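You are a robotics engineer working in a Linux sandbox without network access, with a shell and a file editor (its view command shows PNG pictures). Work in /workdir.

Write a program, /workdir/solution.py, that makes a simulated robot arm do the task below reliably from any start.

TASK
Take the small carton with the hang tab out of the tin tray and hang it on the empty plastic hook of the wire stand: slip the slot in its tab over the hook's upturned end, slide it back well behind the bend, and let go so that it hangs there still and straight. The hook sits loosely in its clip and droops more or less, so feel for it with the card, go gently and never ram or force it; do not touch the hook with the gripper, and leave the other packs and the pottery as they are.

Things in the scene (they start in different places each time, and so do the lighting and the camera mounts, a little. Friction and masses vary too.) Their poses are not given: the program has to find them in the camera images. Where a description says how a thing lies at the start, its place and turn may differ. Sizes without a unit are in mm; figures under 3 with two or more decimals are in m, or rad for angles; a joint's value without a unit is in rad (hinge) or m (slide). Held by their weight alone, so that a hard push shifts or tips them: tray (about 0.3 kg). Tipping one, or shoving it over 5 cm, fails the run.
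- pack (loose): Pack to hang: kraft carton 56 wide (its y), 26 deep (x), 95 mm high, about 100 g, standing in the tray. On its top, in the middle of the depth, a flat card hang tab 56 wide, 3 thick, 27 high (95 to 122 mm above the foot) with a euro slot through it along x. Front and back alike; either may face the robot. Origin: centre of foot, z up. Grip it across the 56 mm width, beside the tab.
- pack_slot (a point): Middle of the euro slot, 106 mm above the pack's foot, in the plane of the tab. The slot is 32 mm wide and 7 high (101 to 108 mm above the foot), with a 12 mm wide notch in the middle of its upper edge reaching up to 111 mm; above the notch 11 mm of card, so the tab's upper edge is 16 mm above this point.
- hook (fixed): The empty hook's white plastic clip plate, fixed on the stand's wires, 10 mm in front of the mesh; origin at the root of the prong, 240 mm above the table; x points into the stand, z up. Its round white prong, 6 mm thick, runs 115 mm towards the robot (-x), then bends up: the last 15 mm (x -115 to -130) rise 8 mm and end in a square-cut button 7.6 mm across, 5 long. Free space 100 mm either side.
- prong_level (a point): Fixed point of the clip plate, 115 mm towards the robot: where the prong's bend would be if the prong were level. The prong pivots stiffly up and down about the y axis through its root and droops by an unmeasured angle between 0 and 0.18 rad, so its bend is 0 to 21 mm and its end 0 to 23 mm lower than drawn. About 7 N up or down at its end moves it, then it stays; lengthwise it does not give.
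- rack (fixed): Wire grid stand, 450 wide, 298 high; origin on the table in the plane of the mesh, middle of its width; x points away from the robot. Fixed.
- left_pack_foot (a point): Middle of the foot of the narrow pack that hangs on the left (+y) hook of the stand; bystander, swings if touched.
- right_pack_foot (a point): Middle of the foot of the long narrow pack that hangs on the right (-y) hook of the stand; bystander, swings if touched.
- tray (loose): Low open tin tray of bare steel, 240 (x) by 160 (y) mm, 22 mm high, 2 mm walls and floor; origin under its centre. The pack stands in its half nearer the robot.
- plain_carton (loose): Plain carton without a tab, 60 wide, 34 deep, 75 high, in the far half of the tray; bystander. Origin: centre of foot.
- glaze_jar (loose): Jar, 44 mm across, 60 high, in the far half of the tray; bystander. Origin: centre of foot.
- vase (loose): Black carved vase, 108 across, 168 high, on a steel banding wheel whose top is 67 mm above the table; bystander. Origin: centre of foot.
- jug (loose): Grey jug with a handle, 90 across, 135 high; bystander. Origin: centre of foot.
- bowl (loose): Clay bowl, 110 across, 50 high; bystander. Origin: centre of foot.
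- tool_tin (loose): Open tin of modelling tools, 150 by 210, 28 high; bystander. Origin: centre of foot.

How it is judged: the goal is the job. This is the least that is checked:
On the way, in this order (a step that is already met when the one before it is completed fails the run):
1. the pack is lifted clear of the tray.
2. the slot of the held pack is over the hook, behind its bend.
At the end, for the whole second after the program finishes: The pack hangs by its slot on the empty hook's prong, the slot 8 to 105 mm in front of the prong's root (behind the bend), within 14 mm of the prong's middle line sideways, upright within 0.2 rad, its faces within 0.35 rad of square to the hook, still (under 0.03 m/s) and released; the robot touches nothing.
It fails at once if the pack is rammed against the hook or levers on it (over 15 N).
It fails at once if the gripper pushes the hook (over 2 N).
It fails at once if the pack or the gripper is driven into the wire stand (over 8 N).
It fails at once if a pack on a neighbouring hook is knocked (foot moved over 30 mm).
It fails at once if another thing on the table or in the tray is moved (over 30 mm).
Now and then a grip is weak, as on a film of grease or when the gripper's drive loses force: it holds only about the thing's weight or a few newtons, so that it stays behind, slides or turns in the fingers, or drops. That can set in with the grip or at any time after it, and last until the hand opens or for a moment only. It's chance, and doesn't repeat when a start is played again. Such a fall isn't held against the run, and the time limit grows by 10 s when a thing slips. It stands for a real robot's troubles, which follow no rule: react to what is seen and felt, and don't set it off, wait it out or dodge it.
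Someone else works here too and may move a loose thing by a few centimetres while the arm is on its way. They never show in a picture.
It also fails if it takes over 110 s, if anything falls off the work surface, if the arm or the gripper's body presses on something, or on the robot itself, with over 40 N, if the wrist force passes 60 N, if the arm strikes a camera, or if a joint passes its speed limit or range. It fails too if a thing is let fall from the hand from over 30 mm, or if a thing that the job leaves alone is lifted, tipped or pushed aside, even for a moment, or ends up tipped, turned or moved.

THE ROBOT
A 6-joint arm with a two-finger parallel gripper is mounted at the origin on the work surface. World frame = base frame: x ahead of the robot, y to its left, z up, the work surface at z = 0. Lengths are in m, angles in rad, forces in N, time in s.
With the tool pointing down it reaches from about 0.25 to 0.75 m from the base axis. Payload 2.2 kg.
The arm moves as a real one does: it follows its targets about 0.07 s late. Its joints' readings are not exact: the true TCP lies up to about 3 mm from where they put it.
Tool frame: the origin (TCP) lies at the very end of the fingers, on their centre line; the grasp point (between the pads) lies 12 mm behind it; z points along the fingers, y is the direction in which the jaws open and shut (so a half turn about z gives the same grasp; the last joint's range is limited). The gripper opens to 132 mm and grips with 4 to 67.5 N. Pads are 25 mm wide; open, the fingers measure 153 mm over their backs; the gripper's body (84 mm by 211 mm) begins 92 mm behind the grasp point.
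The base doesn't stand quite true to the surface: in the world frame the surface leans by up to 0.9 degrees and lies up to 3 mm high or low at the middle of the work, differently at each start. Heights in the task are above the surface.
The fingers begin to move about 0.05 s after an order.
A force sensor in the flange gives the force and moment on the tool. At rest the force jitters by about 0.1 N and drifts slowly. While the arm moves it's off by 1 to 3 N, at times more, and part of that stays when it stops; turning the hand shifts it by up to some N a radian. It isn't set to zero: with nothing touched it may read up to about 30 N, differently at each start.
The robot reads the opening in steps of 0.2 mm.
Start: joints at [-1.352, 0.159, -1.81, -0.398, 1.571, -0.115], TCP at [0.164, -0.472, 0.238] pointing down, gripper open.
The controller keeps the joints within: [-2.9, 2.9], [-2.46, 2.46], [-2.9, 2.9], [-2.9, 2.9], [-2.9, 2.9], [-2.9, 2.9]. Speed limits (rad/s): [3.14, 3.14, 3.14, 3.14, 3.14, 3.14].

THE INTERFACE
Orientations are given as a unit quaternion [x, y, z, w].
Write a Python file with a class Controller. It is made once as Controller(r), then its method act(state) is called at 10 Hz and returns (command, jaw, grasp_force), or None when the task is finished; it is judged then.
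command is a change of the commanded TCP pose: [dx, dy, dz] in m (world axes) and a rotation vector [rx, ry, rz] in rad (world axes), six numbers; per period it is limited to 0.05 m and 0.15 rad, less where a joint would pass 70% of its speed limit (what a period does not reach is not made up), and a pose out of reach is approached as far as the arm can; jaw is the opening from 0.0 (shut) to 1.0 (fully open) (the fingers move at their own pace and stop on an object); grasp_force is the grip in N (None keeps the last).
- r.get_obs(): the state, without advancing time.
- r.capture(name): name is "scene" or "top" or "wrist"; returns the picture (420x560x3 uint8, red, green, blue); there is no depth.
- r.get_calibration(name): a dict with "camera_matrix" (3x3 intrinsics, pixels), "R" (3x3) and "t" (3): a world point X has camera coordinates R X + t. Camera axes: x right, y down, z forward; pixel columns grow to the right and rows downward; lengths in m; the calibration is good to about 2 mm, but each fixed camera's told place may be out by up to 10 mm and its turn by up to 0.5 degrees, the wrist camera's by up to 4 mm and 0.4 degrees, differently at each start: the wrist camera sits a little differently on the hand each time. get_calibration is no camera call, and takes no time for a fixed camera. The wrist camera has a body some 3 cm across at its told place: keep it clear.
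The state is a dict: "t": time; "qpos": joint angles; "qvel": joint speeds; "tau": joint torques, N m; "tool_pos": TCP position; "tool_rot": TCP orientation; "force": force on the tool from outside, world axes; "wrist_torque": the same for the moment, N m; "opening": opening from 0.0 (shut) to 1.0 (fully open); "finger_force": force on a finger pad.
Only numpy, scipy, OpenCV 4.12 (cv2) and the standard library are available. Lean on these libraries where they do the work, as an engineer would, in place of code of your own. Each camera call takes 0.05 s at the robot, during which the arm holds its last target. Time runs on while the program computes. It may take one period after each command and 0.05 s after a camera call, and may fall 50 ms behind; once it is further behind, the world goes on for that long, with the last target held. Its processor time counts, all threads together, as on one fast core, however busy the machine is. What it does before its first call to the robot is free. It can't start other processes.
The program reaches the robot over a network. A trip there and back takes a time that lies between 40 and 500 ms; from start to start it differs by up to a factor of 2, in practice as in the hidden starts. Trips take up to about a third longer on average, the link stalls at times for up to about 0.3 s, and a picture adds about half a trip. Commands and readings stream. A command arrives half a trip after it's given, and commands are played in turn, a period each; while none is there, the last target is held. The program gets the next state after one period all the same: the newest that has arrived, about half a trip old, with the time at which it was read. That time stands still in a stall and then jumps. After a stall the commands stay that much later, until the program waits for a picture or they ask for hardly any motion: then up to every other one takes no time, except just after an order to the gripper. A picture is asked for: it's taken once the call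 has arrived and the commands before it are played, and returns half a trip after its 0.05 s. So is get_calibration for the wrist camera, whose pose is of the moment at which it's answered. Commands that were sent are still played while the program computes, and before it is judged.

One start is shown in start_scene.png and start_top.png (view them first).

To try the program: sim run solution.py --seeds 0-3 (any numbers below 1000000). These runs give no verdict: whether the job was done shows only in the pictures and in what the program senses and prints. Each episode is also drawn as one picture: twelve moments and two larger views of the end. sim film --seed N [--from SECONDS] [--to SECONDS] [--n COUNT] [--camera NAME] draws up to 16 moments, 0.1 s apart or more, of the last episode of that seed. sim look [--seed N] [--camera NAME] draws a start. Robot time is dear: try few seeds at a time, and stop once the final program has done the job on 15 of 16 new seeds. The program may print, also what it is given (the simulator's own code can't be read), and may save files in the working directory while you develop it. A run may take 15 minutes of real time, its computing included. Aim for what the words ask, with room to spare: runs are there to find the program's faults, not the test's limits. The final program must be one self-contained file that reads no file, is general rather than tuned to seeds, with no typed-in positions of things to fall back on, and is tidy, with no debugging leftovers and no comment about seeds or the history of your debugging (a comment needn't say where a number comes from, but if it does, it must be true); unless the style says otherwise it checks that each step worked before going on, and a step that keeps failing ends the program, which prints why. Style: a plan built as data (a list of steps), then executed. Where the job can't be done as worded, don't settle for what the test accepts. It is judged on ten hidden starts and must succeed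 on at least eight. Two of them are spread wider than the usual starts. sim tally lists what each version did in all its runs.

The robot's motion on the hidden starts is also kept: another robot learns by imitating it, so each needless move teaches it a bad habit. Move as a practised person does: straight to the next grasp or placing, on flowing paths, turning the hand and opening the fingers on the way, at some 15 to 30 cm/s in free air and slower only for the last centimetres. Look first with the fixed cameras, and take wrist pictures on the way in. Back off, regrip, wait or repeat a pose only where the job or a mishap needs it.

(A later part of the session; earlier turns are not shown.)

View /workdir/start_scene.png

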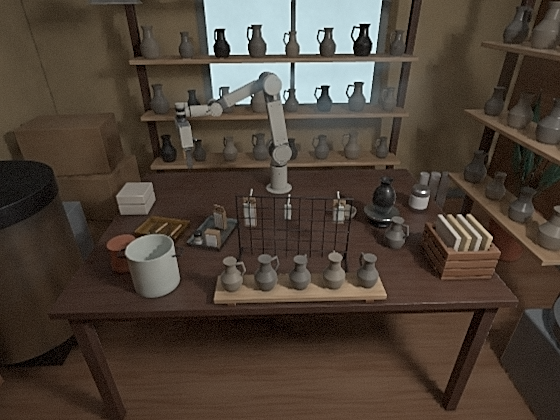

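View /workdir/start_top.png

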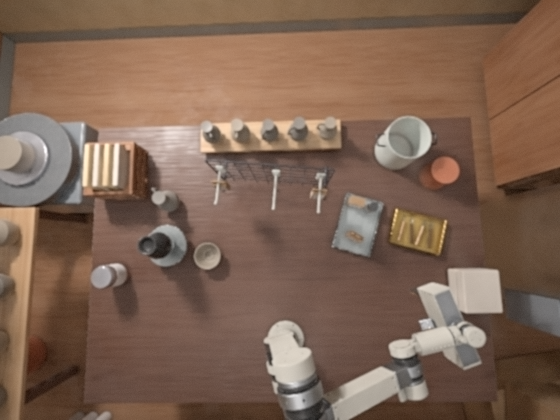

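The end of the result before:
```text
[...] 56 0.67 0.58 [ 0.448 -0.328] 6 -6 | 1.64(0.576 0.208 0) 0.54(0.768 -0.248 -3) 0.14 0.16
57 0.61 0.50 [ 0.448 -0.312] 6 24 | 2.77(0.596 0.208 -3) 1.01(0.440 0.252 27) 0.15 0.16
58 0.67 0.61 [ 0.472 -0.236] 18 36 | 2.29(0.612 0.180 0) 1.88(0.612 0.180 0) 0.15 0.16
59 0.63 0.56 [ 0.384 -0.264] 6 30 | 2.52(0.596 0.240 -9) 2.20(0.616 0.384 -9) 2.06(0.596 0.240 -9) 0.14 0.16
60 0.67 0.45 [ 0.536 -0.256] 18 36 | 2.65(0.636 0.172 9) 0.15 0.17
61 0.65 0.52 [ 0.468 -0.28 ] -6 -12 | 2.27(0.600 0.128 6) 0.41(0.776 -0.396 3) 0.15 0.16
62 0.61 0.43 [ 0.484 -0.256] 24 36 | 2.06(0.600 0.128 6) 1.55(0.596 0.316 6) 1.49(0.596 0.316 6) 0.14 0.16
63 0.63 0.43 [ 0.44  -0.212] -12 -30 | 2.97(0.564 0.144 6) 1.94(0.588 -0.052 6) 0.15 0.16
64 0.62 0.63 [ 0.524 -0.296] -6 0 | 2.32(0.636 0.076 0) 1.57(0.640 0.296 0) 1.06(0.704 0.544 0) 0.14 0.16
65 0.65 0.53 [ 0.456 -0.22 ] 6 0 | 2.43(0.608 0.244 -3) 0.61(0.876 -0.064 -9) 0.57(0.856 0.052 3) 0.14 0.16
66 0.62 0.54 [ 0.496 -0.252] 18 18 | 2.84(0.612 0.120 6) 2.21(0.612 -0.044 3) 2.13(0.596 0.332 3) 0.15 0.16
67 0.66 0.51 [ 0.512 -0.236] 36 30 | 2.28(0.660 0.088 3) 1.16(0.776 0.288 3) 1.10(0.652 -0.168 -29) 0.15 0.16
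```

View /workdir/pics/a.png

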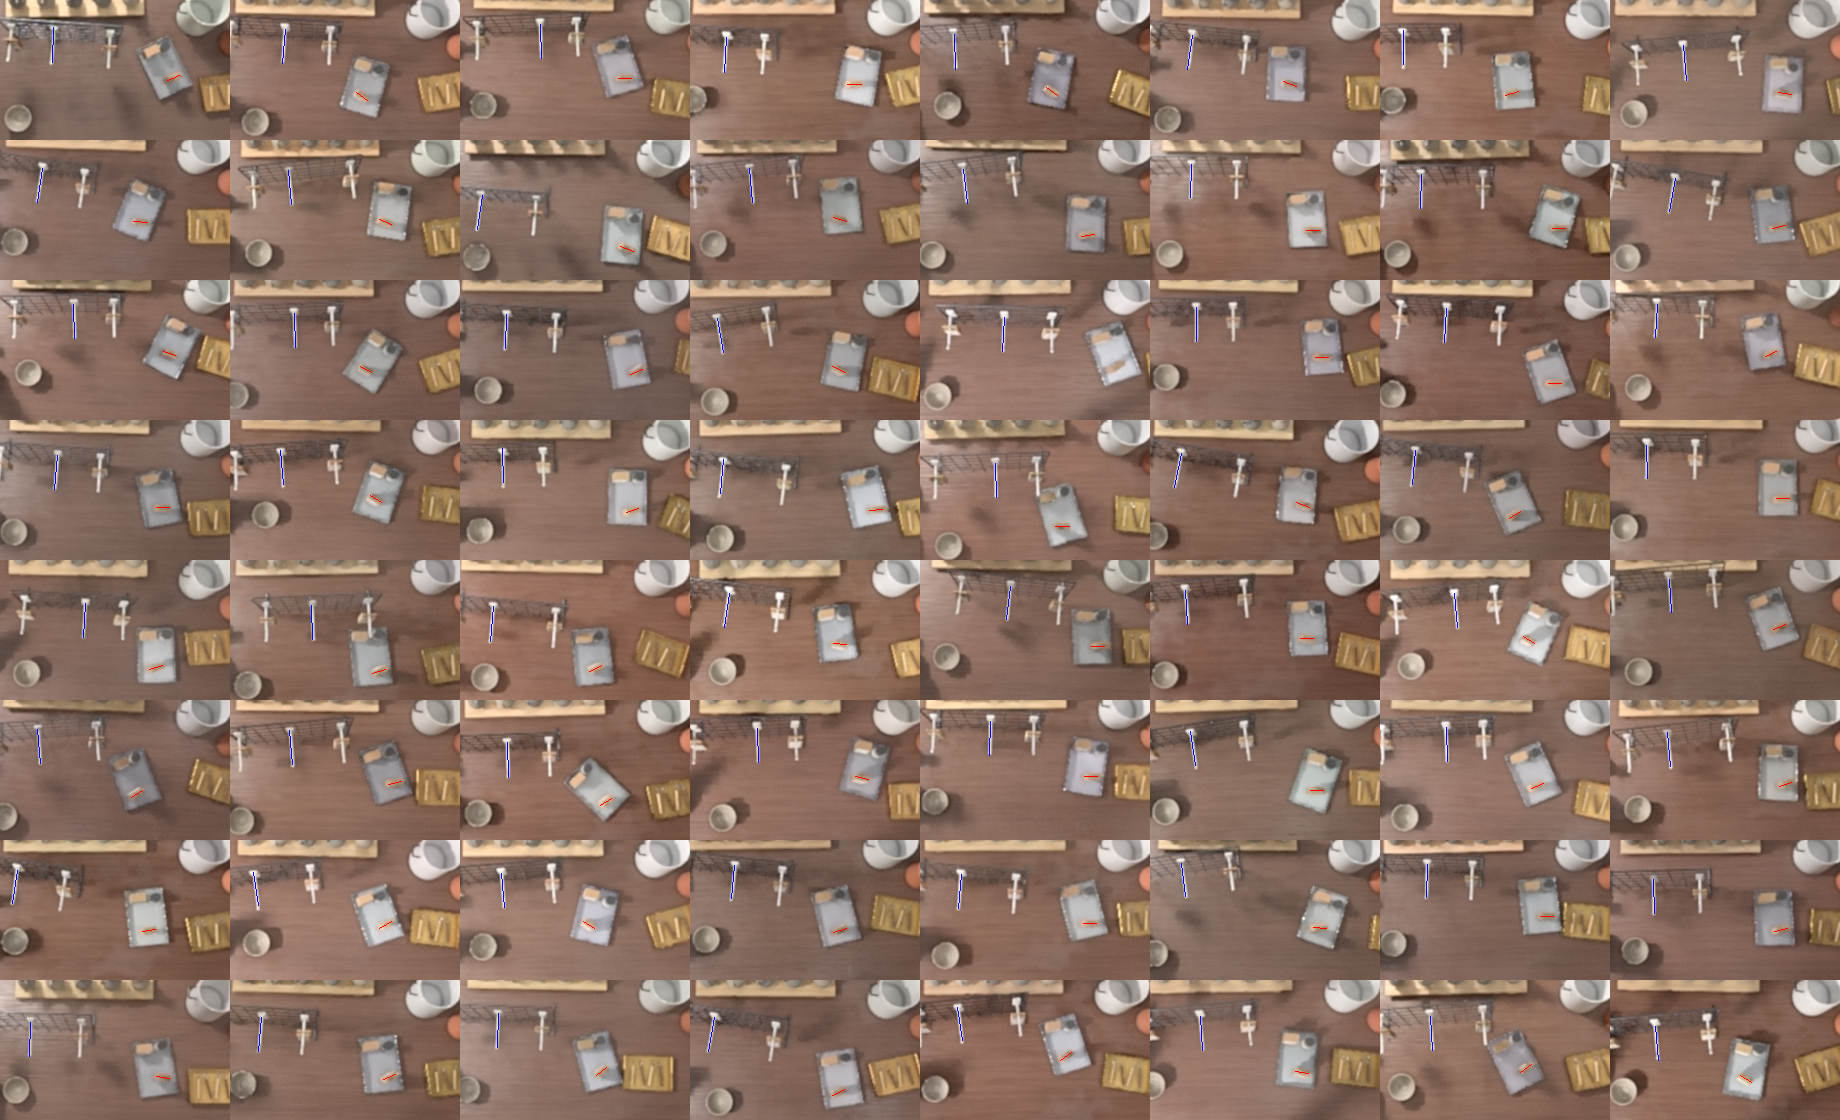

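```bash
cd /workdir; cat dev/head.py > dev/probe2.py; cat >> dev/probe2.py <<'E'
import pickle
DOWN=Rot.from_euler('x',np.pi)
def hand(yaw,pitch=0,roll=0): return Rot.from_euler('ZYX',[yaw,pitch,roll])*DOWN
class Controller:
    def __init__(s,r):
        s.r=r; s.g=None; s.log=[]; s.pics=[]; s.jaw=0.85
    def move(s,p,R,v=0.25):
        p=np.array(p,float);p0=s.p.copy();R0=s.R; w=(R*R0.inv()).as_rotvec()
        n=int(max(4,np.ceil(15*max(np.linalg.norm(p-p0)/v,np.linalg.norm(w)/1.0))))
        for k in range(1,n+1):
            u=k/n;u=u*u*(3-2*u)
            pn=p0+(p-p0)*u;Rn=Rot.from_rotvec(w*u)*R0
            c=np.r_[pn-s.p,(Rn*s.R.inv()).as_rotvec()];s.p,s.R=pn,Rn
            yield c
        yield from s.wait(3)
    def wait(s,n):
        for k in range(n): yield np.zeros(6)
    def pic(s,tag):
        im=s.r.capture('wrist');b=s.r.get_obs();c=s.r.get_calibration('wrist');d=s.r.get_obs()
        s.pics.append(dict(tag=tag,im=im,st=b,cal=c,after=d,p=s.p.copy(),R=s.R.as_quat()))
    def run(s,st):
        s.p=st['tool_pos'].copy();s.R=Rot.from_quat(st['tool_rot'])
        c=s.r.get_calibration('top');cam=Camera(c['camera_matrix'],c['R'],c['t']);im=s.r.capture('top')
        T=find_pack_from_above(im,cam);H=find_hook_from_above(im,cam)[0]
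        P,yaw=T[4],T[5];print(P,yaw,H)
        yield from s.move([*P,.16],hand(yaw)); s.pic('hover')
        yield from s.move([*P,.068],hand(yaw),.12); s.pic('low')
        s.jaw=0; yield from s.wait(12); s.pic('gripped')
        yield from s.move([*P,.13],hand(yaw)); s.pic('lifted')
        a,b=heading(H[2]);tip=H[1]-.065*a
        for nm,back,side,z,pitch in [('A',.055,-.11,.20,.38),('B',.045,0,.20,.38),('C',.055,.11,.20,.38),('D',.045,0,.20,0),('E',.045,0,.26,0.2)]:
            yield from s.move([*(tip-back*a+side*b),z],hand(H[2],pitch)); s.pic(nm)
        pickle.dump((s.log,s.pics,P,yaw,H),open('/workdir/data/p2_%d.pkl'%(P[0]*1e3),'wb'))
    def act(s,st):
        if s.g is None: s.g=s.run(st)
        c=next(s.g,None)
        if c is None: return None
        s.log.append((st,c,s.p.copy()))
        return c,s.jaw,25
E
sim run dev/probe2.py --seeds 1-3; python3 -c "
import pickle,cv2,numpy as np,glob
for k,f in enumerate(sorted(glob.glob('data/p2_*'))):
  P=pickle.load(open(f,'rb'))[1];print(f,[round(p['st']['opening']*132,1) for p in P])
  ims=[p['im'] for p in P]
  cv2.imwrite(f'pics/a{k}.png',np.vstack([np.hstack(ims[i:i+3]) for i in (0,3,6)])[...,::-1])"
```

View /workdir/pics/a0.png

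View /workdir/pics/a1.png

View /workdir/pics/a2.png

```text
seed 1: ran (20.96 s, 0.31 s of it while the program computed)
  peaks (forces smoothed over 0.04 s; joint_speed as a share of its limit): {'wrist_N': 3.9, 'joint_speed': 0.58}
  printed:
    [ 0.508 -0.348] 0.4188790204786391 (np.float32(2.0735607), array([0.628, 0.136]), np.float64(-0.05235987755982989))
seed 2: ran (21.25 s, 0.33 s of it while the program computed)
  peaks (forces smoothed over 0.04 s; joint_speed as a share of its limit): {'wrist_N': 3.91, 'joint_speed': 0.58}
  printed:
    [ 0.452 -0.196] -0.6283185307179586 (np.float32(2.7000203), array([0.628, 0.12 ]), np.float64(-0.05235987755982989))
seed 3: ran (20.83 s, 0.33 s of it while the program computed)
  peaks (forces smoothed over 0.04 s; joint_speed as a share of its limit): {'wrist_N': 3.66, 'joint_speed': 0.58}
  printed:
    [ 0.504 -0.308] 0.0 (np.float32(2.7526512), array([0.624, 0.04 ]), np.float64(0.05235987755982989))
seed 1 drawn, picture: /workdir/pics/film_12_1.png
seed 2 drawn, picture: /workdir/pics/film_12_2.png
seed 3 drawn, picture: /workdir/pics/film_12_3.png
3 run
data/p2_452.pkl [112.2, 112.2, 55.7, 55.7, 55.7, 55.7, 55.7, 55.7, 55.7]
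data/p2_504.pkl [112.2, 112.2, 55.7, 55.7, 55.7, 55.7, 55.7, 55.7, 55.7]
data/p2_508.pkl [112.2, 112.2, 55.7, 55.7, 55.7, 55.7, 55.7, 55.7, 55.7]
```

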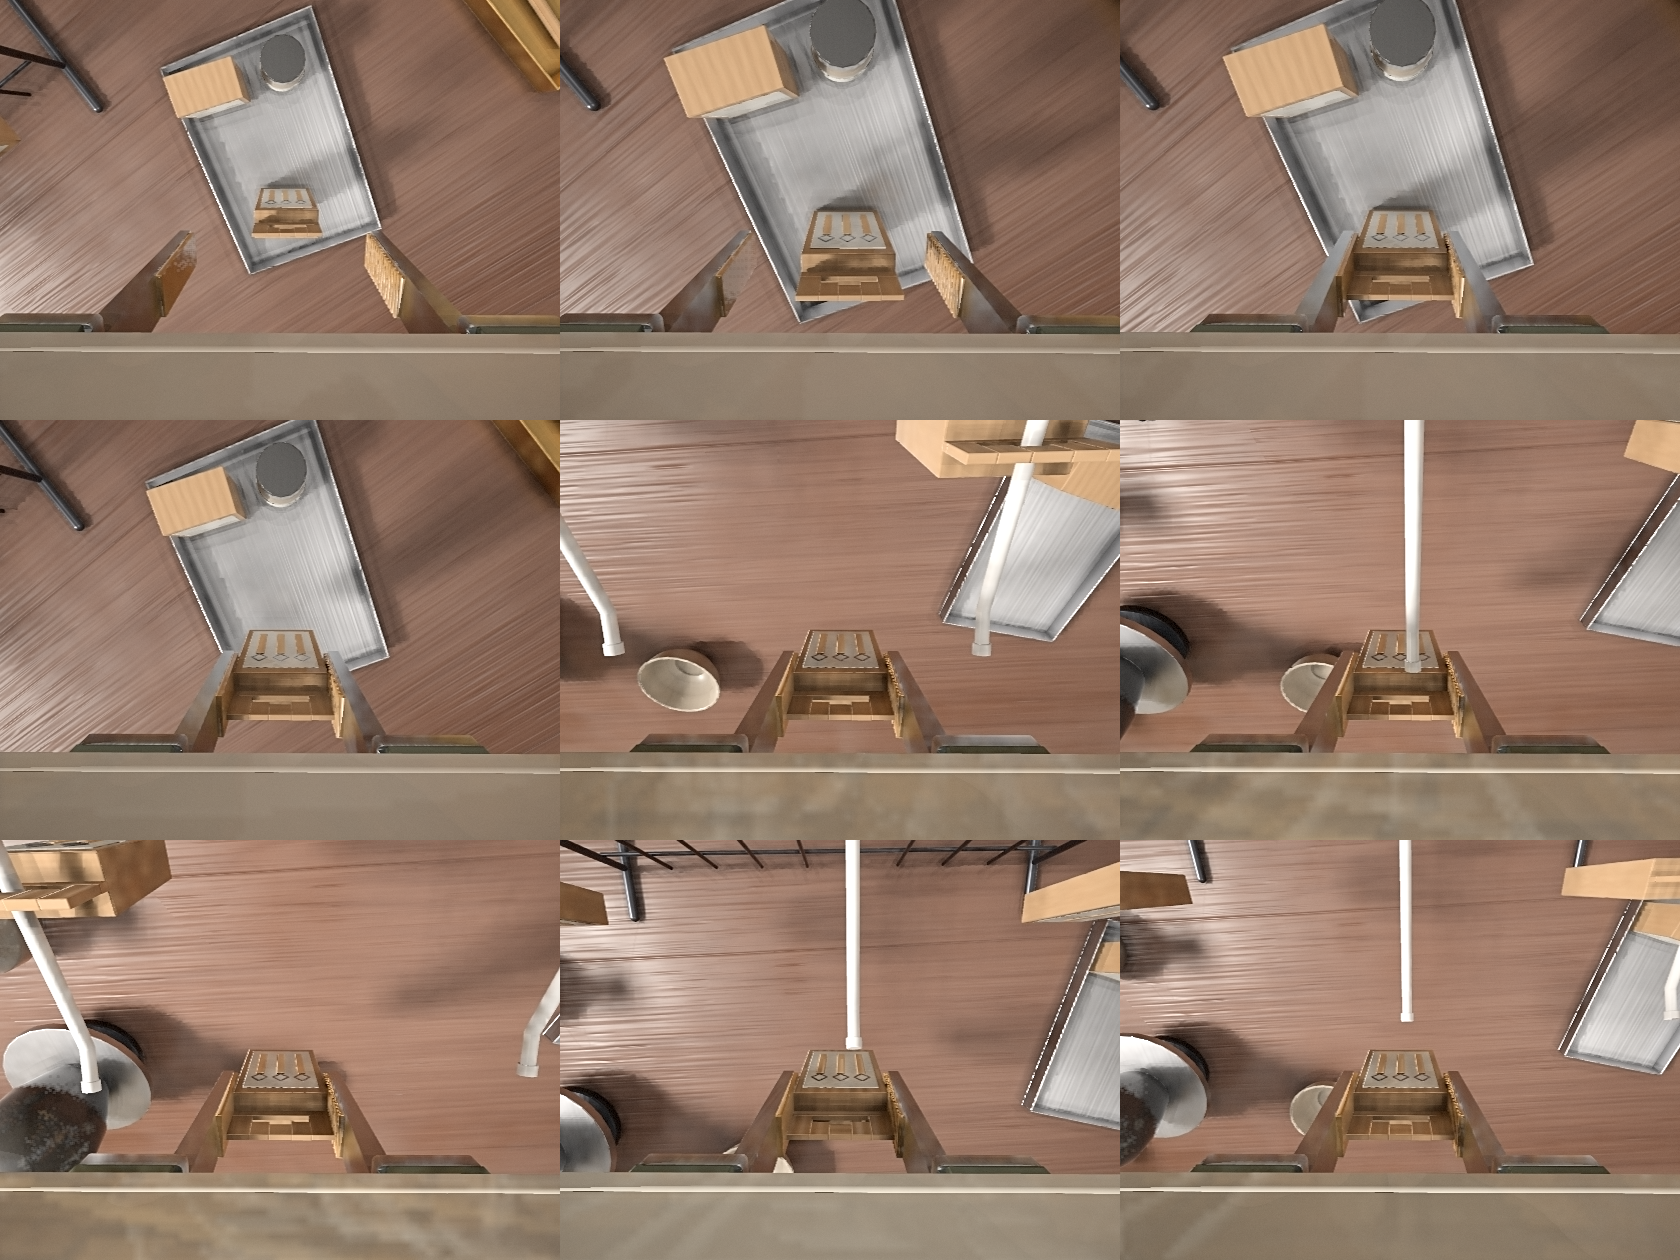

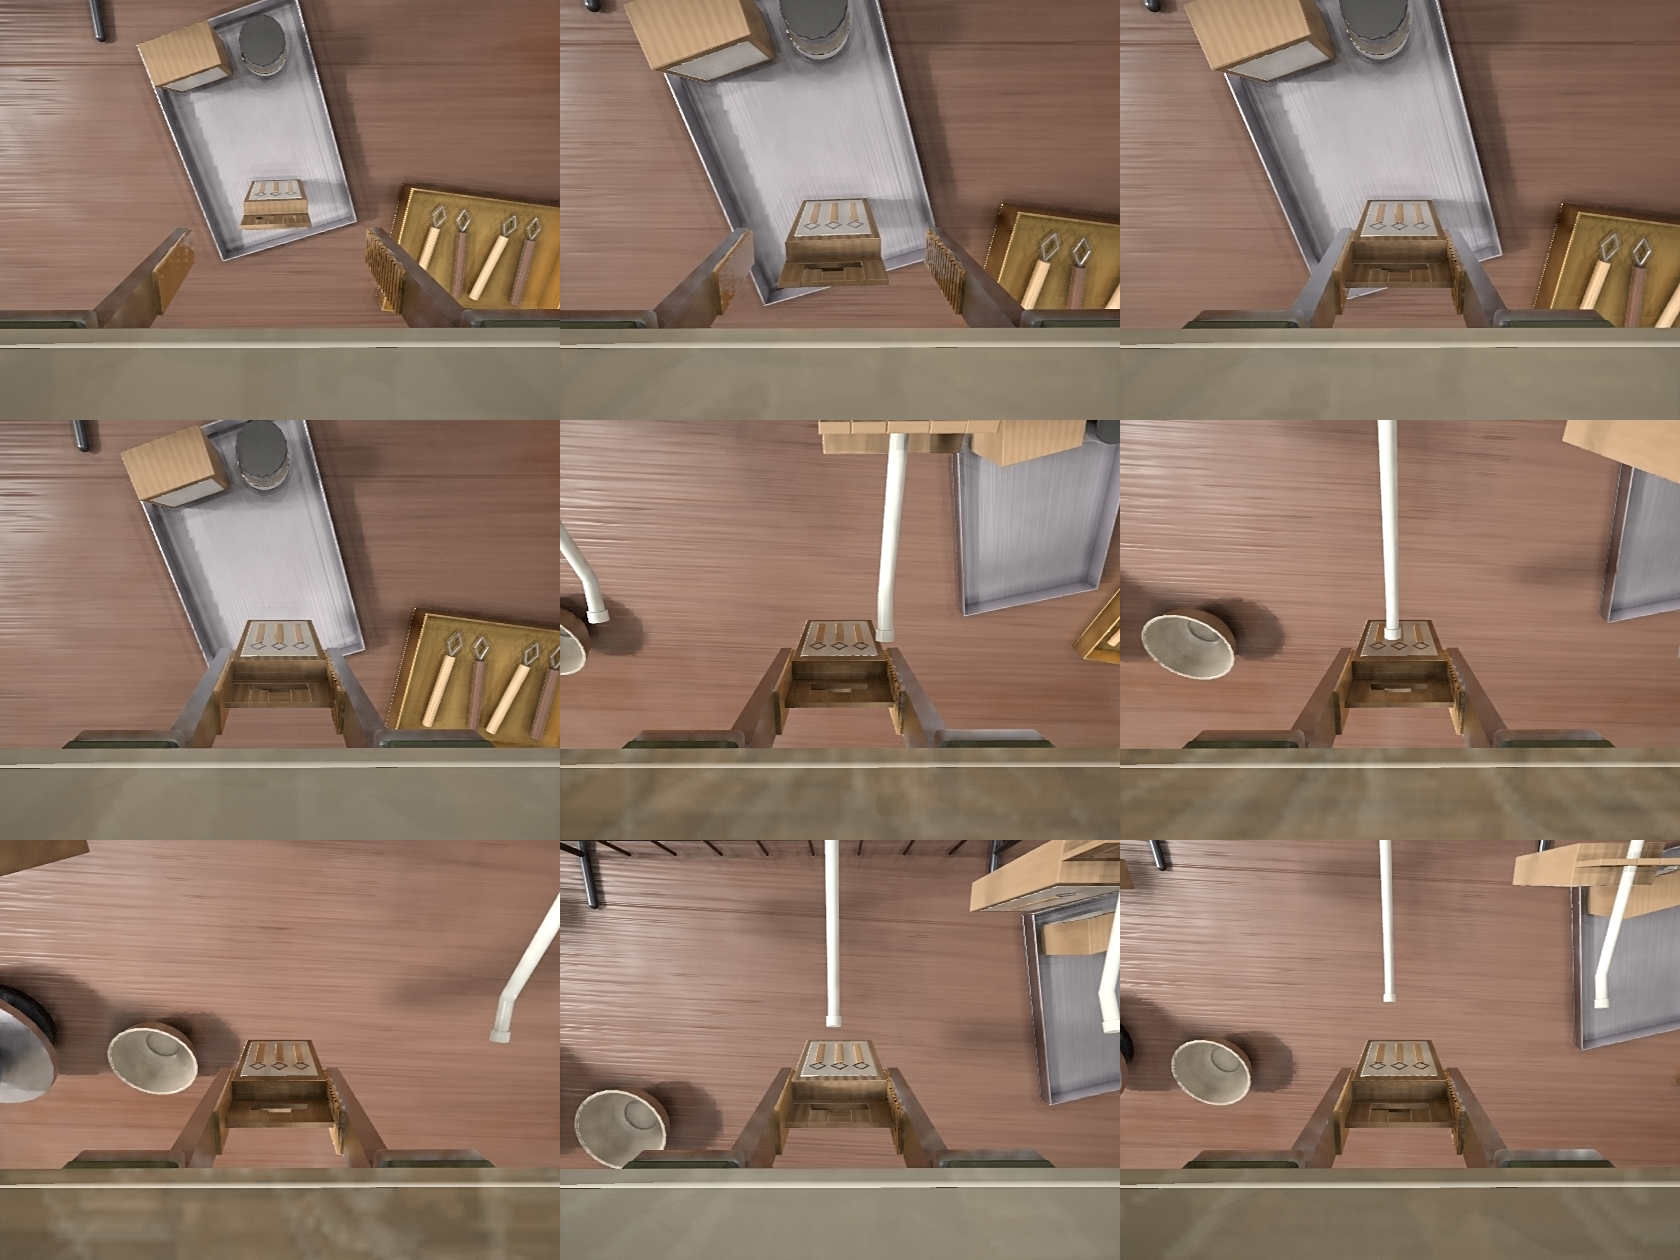

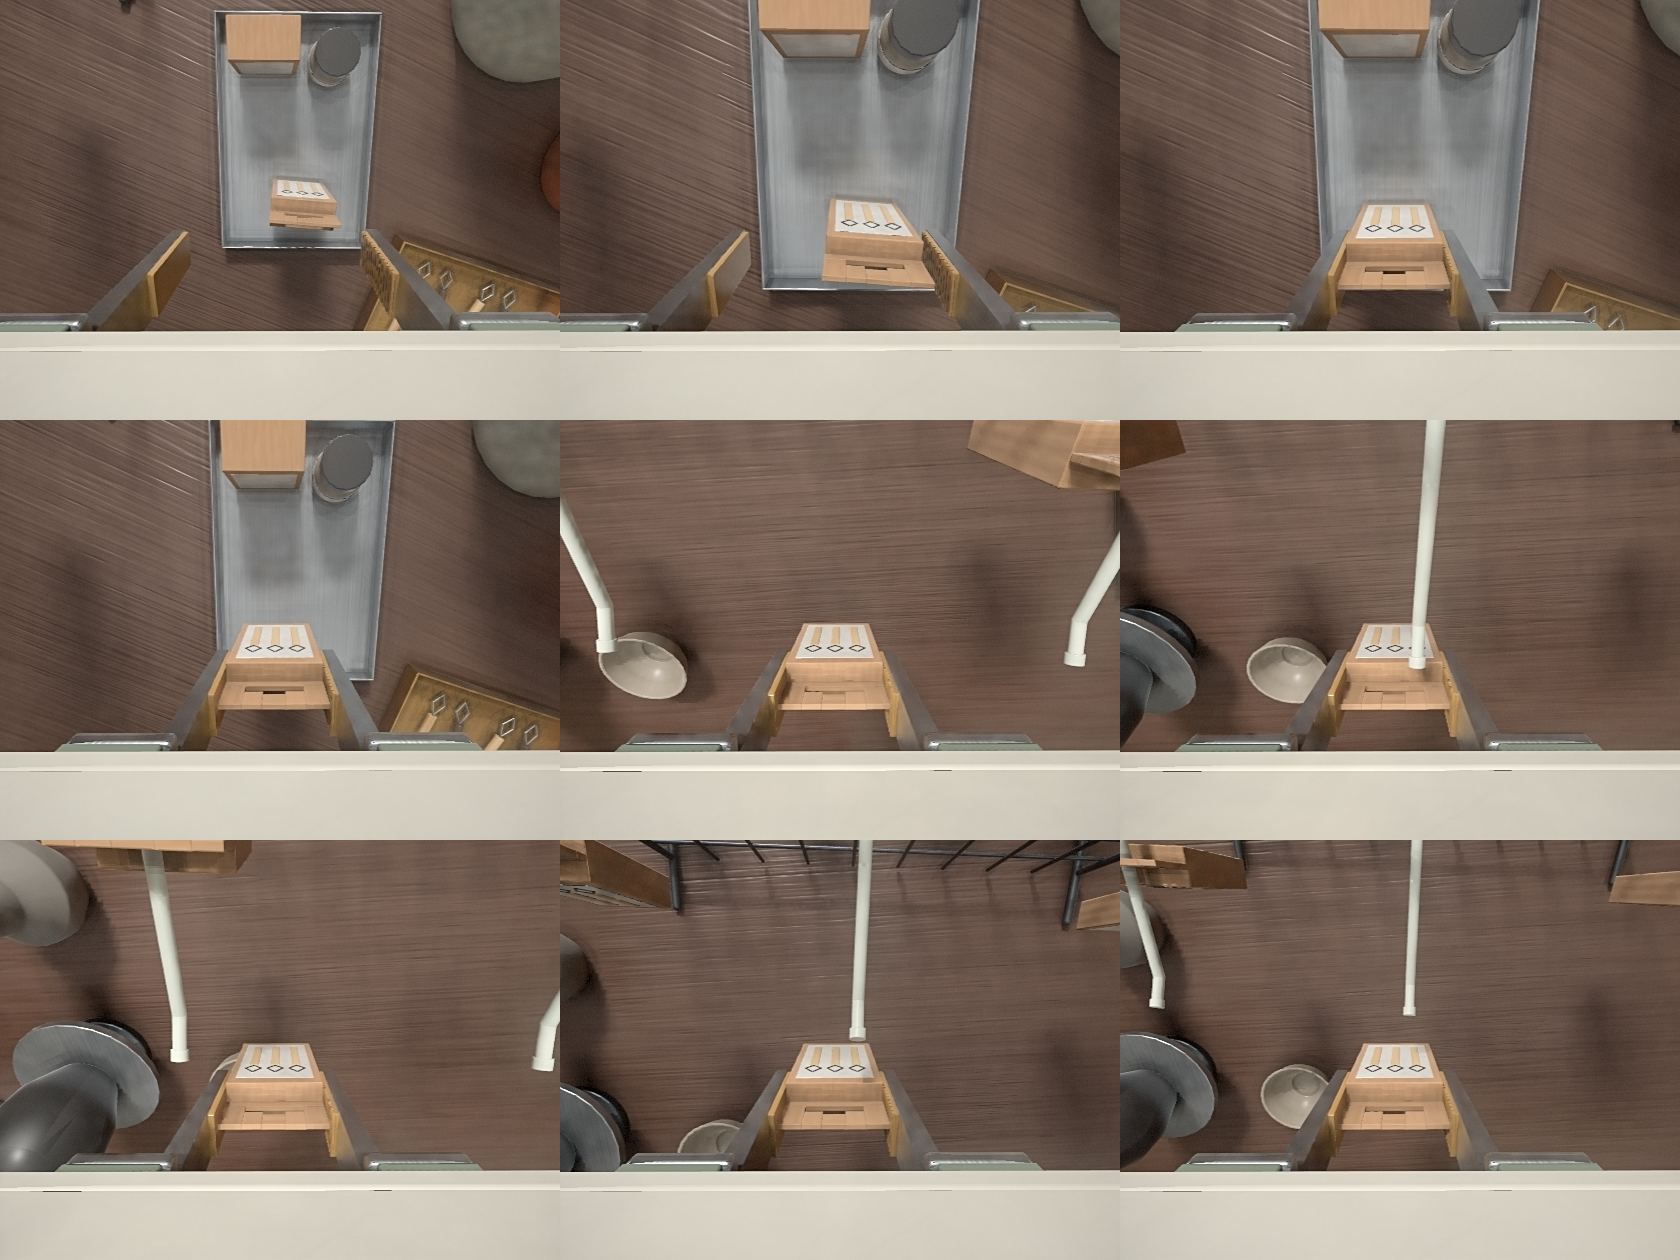

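```bash
cd /workdir; python3 -c "
import pickle,cv2,numpy as np,glob
rows=[]
for k,f in enumerate(sorted(glob.glob('data/p2_*'))):
  P=pickle.load(open(f,'rb'))[1]
  rows.append(np.hstack([cv2.resize(P[i]['im'][y:y+125,x:x+150],None,fx=4.3,fy=4.3,interpolation=cv2.INTER_CUBIC) for i,x,y in ((0,210,140),(1,220,185),(6,205,185))]))
cv2.imwrite(f'pics/a.png',np.vstack(rows)[...,::-1])"
```

View /workdir/pics/a.png

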